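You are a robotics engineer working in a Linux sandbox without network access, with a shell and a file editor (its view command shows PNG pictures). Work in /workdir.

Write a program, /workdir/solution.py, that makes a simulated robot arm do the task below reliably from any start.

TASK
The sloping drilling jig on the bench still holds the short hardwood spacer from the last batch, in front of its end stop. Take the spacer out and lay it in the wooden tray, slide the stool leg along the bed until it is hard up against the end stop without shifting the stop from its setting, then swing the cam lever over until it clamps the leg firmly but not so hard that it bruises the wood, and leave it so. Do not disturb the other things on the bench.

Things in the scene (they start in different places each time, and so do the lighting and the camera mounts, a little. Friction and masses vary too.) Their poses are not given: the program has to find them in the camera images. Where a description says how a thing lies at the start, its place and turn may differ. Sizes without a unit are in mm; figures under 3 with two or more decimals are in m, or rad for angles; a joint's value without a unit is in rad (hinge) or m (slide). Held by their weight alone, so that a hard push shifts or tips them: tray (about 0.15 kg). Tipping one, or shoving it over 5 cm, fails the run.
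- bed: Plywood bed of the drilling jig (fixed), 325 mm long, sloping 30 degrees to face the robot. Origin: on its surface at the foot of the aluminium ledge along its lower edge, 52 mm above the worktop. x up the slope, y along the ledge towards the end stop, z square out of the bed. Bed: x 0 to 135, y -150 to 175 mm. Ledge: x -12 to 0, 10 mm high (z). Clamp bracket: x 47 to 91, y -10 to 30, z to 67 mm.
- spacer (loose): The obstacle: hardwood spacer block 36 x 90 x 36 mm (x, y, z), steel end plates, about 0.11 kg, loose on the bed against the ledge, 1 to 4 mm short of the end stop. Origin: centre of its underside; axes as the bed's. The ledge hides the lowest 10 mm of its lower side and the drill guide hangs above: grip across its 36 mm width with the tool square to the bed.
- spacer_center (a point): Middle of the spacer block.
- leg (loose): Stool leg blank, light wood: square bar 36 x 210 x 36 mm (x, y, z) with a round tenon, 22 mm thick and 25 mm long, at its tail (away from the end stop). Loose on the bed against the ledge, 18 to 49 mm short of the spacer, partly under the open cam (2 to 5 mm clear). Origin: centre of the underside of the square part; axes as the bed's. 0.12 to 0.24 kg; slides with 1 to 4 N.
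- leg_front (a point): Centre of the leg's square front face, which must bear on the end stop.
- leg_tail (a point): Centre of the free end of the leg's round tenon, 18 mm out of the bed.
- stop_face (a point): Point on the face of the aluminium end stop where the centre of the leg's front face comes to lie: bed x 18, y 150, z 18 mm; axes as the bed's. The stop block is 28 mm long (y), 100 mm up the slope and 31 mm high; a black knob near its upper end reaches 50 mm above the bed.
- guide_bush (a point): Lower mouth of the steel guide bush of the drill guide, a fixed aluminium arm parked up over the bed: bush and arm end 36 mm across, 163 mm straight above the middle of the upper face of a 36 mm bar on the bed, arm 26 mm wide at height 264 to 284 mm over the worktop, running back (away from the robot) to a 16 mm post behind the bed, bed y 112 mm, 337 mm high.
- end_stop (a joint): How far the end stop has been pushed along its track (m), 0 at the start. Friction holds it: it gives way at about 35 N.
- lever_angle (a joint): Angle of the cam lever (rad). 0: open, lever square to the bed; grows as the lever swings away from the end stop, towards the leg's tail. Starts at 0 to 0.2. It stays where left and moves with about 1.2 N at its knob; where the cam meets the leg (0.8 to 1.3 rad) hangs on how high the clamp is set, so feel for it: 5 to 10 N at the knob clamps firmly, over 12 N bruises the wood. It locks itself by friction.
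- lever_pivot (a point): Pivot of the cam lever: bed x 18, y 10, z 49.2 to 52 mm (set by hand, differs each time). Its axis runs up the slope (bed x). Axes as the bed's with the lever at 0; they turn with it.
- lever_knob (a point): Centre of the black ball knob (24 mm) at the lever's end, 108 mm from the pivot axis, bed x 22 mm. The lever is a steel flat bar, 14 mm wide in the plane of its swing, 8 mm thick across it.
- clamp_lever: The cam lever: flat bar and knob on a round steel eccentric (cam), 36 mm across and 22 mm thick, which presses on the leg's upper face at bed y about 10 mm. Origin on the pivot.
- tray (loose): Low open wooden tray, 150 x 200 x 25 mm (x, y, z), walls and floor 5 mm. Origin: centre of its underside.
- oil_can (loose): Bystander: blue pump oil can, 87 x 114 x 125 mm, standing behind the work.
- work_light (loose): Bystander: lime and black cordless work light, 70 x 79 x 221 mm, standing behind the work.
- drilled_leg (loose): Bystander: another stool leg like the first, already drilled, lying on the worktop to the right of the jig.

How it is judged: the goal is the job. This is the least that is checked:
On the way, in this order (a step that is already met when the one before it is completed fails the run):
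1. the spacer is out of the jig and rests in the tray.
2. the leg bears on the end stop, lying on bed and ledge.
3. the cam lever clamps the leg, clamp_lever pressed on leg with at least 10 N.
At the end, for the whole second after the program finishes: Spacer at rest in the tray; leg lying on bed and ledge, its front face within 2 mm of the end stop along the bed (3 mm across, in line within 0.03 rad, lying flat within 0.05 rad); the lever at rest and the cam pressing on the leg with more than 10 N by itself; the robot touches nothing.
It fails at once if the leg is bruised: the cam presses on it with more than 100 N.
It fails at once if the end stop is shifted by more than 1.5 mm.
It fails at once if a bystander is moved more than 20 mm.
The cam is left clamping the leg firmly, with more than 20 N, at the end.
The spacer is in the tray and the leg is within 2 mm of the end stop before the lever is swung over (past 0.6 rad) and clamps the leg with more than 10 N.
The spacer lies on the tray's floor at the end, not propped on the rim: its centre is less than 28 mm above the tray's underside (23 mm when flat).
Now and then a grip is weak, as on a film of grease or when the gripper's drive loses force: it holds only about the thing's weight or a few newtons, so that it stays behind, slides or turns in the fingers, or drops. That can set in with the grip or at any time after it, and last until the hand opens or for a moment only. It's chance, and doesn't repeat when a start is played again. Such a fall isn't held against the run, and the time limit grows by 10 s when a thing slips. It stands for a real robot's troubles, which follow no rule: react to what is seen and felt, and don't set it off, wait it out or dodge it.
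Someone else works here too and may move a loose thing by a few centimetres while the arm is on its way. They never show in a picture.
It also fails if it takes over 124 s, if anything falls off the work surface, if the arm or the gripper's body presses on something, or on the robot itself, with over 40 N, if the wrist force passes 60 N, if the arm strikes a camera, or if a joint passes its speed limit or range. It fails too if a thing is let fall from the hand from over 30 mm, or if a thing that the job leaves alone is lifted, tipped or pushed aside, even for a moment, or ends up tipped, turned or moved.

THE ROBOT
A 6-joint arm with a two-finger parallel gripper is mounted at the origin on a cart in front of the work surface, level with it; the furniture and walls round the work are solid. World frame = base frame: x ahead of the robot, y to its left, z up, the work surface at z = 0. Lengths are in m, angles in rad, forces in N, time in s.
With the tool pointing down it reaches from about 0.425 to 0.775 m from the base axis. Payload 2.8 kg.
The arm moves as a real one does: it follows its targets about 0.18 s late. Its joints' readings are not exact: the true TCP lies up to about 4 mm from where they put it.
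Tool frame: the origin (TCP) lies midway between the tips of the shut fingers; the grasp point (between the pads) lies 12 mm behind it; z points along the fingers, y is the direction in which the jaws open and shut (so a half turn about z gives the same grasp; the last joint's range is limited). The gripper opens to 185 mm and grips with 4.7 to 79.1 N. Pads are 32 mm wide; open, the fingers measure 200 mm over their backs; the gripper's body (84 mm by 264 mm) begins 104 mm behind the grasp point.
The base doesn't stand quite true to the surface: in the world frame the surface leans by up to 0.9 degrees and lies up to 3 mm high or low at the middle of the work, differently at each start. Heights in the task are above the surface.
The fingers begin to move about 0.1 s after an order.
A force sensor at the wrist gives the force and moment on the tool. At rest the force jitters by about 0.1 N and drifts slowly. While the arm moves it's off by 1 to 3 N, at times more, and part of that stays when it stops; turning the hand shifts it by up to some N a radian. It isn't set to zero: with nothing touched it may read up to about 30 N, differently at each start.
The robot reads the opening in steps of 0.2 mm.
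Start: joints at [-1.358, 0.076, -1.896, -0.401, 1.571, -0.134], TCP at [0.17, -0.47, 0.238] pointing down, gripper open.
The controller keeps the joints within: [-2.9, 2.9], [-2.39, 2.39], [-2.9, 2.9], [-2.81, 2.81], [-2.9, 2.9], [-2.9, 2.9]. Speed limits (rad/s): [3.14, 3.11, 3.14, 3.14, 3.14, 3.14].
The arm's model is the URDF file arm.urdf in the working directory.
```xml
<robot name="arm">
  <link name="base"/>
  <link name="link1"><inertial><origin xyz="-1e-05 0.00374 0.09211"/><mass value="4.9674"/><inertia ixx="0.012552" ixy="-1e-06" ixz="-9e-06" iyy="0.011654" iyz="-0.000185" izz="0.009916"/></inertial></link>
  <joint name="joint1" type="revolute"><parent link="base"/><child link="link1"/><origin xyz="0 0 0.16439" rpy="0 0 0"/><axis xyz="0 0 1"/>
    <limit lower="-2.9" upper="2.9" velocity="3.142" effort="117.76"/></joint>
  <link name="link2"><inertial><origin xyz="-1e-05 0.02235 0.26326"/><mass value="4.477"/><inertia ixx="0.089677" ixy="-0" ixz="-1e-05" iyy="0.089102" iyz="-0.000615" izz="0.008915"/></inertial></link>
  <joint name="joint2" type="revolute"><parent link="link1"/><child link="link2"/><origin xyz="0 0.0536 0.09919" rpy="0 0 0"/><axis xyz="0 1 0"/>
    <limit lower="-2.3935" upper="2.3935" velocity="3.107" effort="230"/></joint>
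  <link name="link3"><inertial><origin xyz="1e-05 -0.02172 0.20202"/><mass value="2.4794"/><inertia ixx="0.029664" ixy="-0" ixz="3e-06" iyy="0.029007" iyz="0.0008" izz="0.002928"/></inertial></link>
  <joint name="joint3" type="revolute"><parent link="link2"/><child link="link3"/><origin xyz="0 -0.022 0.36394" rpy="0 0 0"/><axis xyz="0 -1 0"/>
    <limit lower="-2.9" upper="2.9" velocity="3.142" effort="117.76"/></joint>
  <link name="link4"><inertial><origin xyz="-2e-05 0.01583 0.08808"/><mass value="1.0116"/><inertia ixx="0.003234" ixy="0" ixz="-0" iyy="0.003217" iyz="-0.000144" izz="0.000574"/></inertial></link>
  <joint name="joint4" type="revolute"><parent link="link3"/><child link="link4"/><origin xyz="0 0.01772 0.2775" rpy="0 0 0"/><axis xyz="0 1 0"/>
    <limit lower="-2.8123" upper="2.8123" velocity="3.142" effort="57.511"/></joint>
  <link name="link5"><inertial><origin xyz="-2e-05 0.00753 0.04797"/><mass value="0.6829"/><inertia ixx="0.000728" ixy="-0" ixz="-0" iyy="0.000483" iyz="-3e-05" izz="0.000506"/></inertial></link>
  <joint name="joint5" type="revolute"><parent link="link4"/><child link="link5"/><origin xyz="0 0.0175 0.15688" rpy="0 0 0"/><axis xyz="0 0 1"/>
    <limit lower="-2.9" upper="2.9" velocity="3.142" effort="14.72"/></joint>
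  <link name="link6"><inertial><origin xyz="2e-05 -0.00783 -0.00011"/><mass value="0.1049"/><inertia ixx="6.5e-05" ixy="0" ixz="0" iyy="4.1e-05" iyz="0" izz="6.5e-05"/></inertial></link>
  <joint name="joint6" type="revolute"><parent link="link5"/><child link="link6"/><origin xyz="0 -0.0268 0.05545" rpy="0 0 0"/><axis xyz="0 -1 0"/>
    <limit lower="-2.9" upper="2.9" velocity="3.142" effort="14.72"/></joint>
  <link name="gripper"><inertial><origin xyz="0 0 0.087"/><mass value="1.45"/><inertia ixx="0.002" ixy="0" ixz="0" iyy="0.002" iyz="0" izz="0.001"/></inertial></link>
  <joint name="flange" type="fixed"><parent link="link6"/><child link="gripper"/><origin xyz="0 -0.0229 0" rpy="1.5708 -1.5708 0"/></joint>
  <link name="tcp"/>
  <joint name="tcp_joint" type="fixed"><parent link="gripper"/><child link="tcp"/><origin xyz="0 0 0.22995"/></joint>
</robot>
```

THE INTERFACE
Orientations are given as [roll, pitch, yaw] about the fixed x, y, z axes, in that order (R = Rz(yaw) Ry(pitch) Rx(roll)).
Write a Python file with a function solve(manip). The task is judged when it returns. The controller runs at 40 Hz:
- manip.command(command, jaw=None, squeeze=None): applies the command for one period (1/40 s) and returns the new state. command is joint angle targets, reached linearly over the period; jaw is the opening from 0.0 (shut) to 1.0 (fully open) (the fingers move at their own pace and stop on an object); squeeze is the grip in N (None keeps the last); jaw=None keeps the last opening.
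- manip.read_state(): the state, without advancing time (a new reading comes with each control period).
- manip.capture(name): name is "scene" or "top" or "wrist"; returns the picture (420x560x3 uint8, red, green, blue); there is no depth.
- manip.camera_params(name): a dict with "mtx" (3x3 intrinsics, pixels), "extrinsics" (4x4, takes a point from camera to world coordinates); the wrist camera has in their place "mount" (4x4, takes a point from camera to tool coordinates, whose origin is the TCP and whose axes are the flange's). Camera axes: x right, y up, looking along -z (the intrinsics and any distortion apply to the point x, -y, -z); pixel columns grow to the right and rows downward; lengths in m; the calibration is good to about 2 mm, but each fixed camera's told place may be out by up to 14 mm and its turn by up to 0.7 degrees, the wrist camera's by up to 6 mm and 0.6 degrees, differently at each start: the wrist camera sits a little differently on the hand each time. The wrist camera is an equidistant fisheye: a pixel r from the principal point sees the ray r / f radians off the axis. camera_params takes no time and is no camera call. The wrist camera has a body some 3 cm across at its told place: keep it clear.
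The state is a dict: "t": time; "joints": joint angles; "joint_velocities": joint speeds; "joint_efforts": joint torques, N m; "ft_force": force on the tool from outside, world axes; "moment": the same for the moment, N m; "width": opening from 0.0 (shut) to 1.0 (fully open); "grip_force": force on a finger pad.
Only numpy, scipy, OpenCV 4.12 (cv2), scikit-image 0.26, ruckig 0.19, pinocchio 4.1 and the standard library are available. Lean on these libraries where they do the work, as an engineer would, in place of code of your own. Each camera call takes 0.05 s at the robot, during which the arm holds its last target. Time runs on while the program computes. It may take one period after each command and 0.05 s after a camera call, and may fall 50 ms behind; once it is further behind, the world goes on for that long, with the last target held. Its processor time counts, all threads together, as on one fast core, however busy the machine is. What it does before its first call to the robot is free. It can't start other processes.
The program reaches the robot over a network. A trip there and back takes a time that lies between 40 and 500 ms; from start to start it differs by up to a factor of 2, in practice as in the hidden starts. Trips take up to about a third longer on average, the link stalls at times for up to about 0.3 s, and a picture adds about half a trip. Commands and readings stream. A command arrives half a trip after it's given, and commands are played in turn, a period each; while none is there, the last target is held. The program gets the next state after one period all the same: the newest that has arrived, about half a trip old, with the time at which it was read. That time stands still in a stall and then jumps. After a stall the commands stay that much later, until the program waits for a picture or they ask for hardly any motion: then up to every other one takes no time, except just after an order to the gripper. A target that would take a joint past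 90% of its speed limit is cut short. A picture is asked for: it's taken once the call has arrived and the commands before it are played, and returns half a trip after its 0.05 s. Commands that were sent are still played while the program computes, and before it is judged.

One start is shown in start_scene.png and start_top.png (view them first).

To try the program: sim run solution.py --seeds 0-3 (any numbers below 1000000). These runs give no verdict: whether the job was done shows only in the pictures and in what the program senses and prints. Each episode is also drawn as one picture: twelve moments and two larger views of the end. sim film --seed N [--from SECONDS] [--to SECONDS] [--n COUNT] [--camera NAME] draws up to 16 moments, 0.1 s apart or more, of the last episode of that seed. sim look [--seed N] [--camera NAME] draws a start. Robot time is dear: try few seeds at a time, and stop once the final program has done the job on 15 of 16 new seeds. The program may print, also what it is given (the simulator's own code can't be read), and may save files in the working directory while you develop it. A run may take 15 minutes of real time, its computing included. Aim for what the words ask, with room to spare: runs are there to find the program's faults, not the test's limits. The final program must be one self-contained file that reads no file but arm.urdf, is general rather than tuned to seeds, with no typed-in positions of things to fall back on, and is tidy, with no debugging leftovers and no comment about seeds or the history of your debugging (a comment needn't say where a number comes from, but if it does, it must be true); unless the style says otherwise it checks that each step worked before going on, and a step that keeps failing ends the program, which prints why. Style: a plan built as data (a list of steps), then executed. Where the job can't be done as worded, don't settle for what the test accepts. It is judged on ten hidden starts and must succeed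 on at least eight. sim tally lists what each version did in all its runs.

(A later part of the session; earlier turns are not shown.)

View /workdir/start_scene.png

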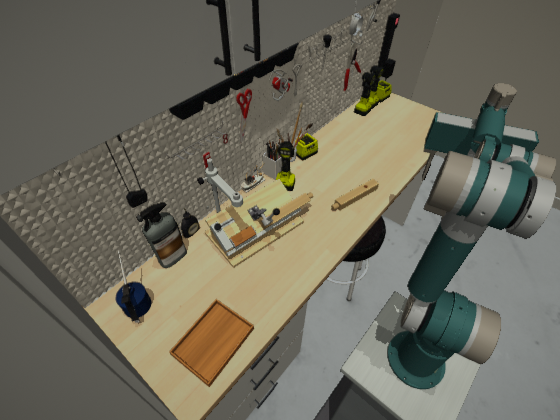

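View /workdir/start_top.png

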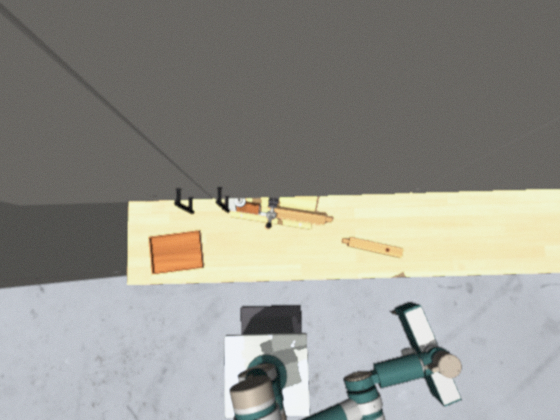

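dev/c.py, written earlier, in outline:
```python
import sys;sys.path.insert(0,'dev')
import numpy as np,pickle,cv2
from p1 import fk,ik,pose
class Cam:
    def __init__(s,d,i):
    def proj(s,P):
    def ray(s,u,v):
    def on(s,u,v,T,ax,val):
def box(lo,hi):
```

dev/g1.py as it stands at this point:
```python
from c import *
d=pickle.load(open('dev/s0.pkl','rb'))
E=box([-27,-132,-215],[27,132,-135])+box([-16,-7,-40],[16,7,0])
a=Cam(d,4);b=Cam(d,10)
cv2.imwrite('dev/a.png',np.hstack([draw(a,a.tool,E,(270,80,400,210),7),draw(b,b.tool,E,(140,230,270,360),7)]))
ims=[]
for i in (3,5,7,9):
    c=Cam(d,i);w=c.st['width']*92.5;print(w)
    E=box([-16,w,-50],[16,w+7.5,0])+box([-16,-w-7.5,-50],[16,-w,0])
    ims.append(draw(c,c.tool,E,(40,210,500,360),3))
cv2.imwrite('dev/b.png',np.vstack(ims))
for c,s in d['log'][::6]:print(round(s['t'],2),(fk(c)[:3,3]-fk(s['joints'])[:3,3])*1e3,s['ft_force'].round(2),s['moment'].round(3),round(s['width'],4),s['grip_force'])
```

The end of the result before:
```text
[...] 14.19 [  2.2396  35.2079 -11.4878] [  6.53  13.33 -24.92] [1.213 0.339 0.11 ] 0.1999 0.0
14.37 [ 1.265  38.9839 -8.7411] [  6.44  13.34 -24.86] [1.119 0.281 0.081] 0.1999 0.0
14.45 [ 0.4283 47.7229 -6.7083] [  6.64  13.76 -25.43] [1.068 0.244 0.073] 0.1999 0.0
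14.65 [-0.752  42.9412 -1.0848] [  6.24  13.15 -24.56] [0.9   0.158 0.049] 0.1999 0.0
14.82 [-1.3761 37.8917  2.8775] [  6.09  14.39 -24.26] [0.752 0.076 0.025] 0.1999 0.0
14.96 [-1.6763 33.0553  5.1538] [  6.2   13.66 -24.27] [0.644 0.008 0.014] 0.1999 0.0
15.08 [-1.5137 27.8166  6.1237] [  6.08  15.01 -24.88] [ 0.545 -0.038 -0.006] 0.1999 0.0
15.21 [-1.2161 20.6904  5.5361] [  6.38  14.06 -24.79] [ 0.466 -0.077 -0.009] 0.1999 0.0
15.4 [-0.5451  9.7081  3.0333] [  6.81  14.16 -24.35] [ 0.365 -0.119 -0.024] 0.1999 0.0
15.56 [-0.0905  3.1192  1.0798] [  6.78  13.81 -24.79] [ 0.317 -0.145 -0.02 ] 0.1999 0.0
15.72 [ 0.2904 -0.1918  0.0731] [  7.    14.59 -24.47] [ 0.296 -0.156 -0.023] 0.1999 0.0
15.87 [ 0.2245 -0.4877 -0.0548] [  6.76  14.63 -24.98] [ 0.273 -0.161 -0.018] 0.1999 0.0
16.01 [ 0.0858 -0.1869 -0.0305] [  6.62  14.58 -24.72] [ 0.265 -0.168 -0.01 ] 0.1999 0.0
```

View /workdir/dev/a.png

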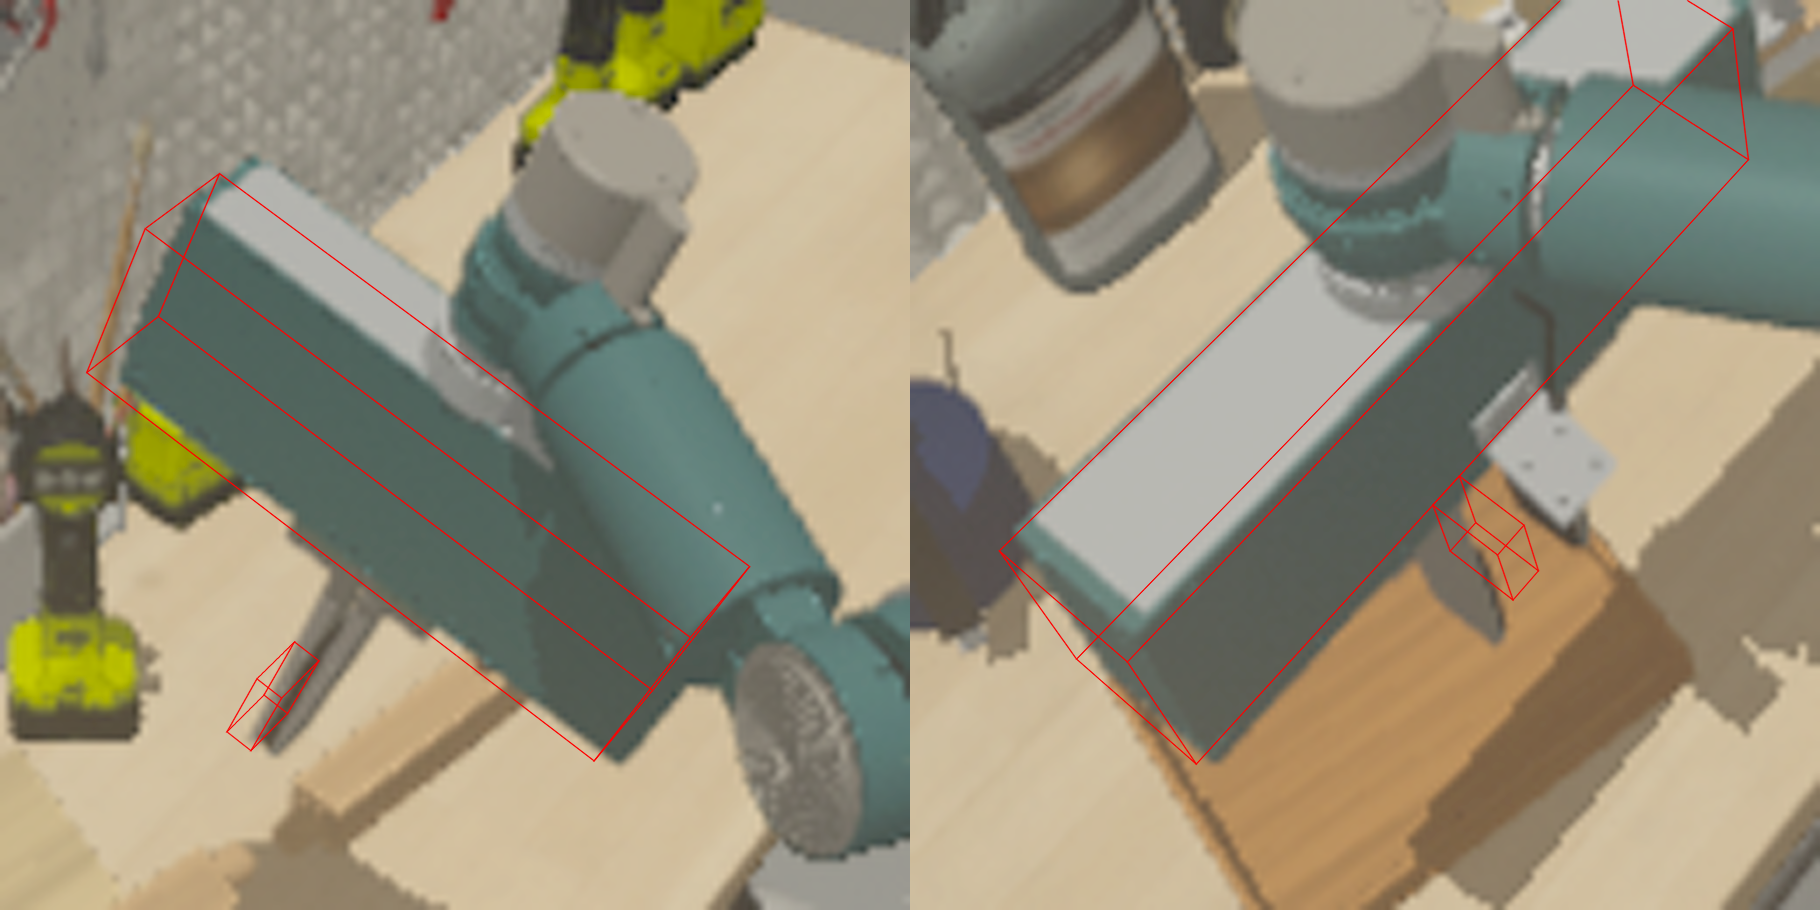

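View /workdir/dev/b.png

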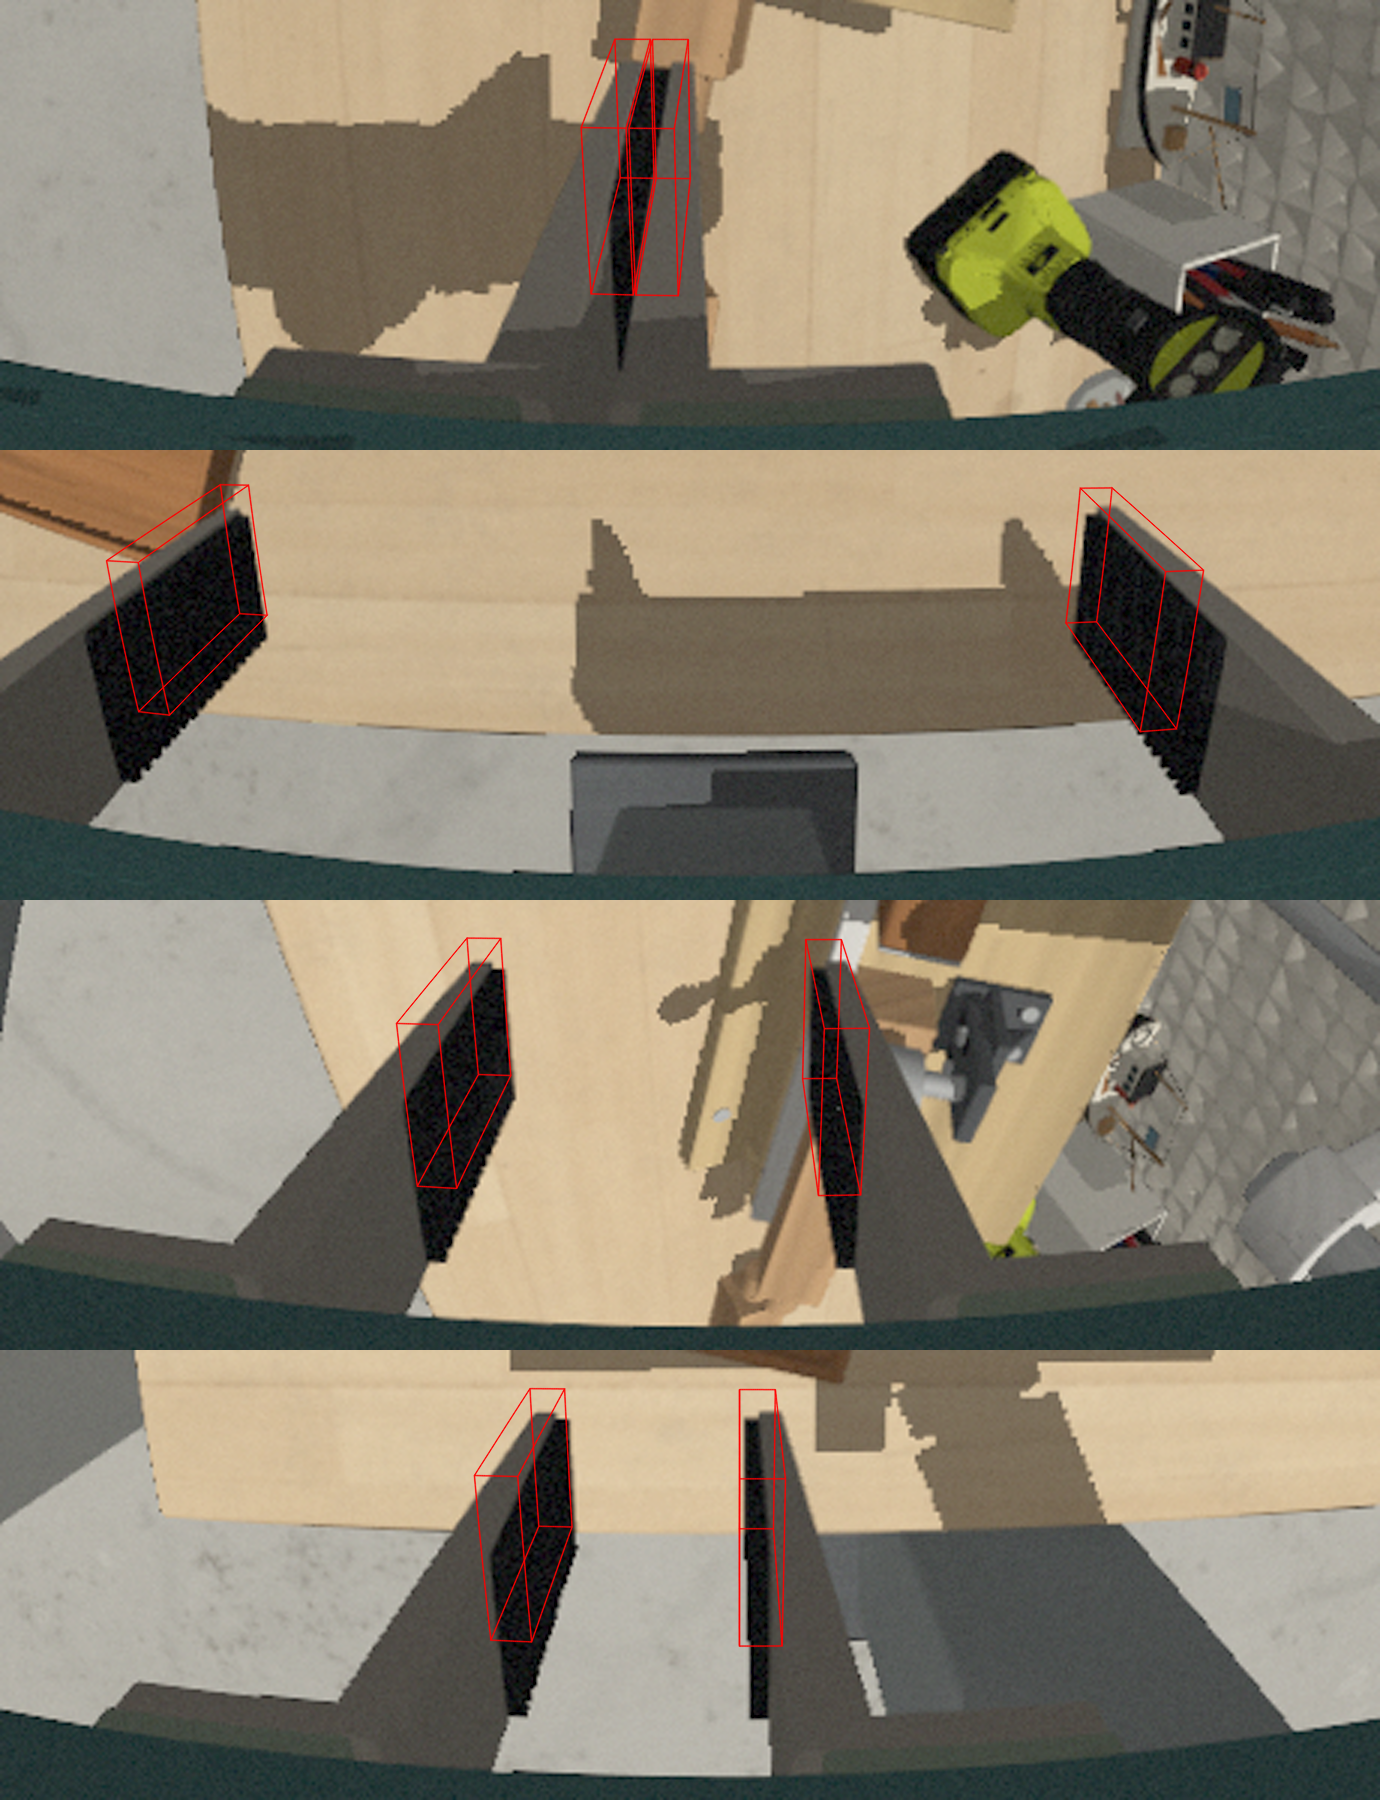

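```bash
cd /workdir; cat > dev/g2.py <<'E'
from c import *
d=pickle.load(open('dev/s0.pkl','rb'))
def grid(c,roi,z):
    im=draw(c,np.eye(4),[],roi,z)
    for x in range((roi[0]+9)//10*10,roi[2],10):
        X=int((x-roi[0]+.5)*z);cv2.line(im,(X,0),(X,8),(255,0,0));cv2.putText(im,str(x),(X-12,20),0,.4,(255,0,0))
    return im
cv2.imwrite('dev/a.png',grid(Cam(d,5),(80,0,450,200),5))
cv2.imwrite('dev/b.png',np.hstack([grid(Cam(d,5),(50,220,140,330),10),grid(Cam(d,5),(380,220,470,330),10)]))
E
python dev/g2.py
```

View /workdir/dev/a.png

View /workdir/dev/b.png

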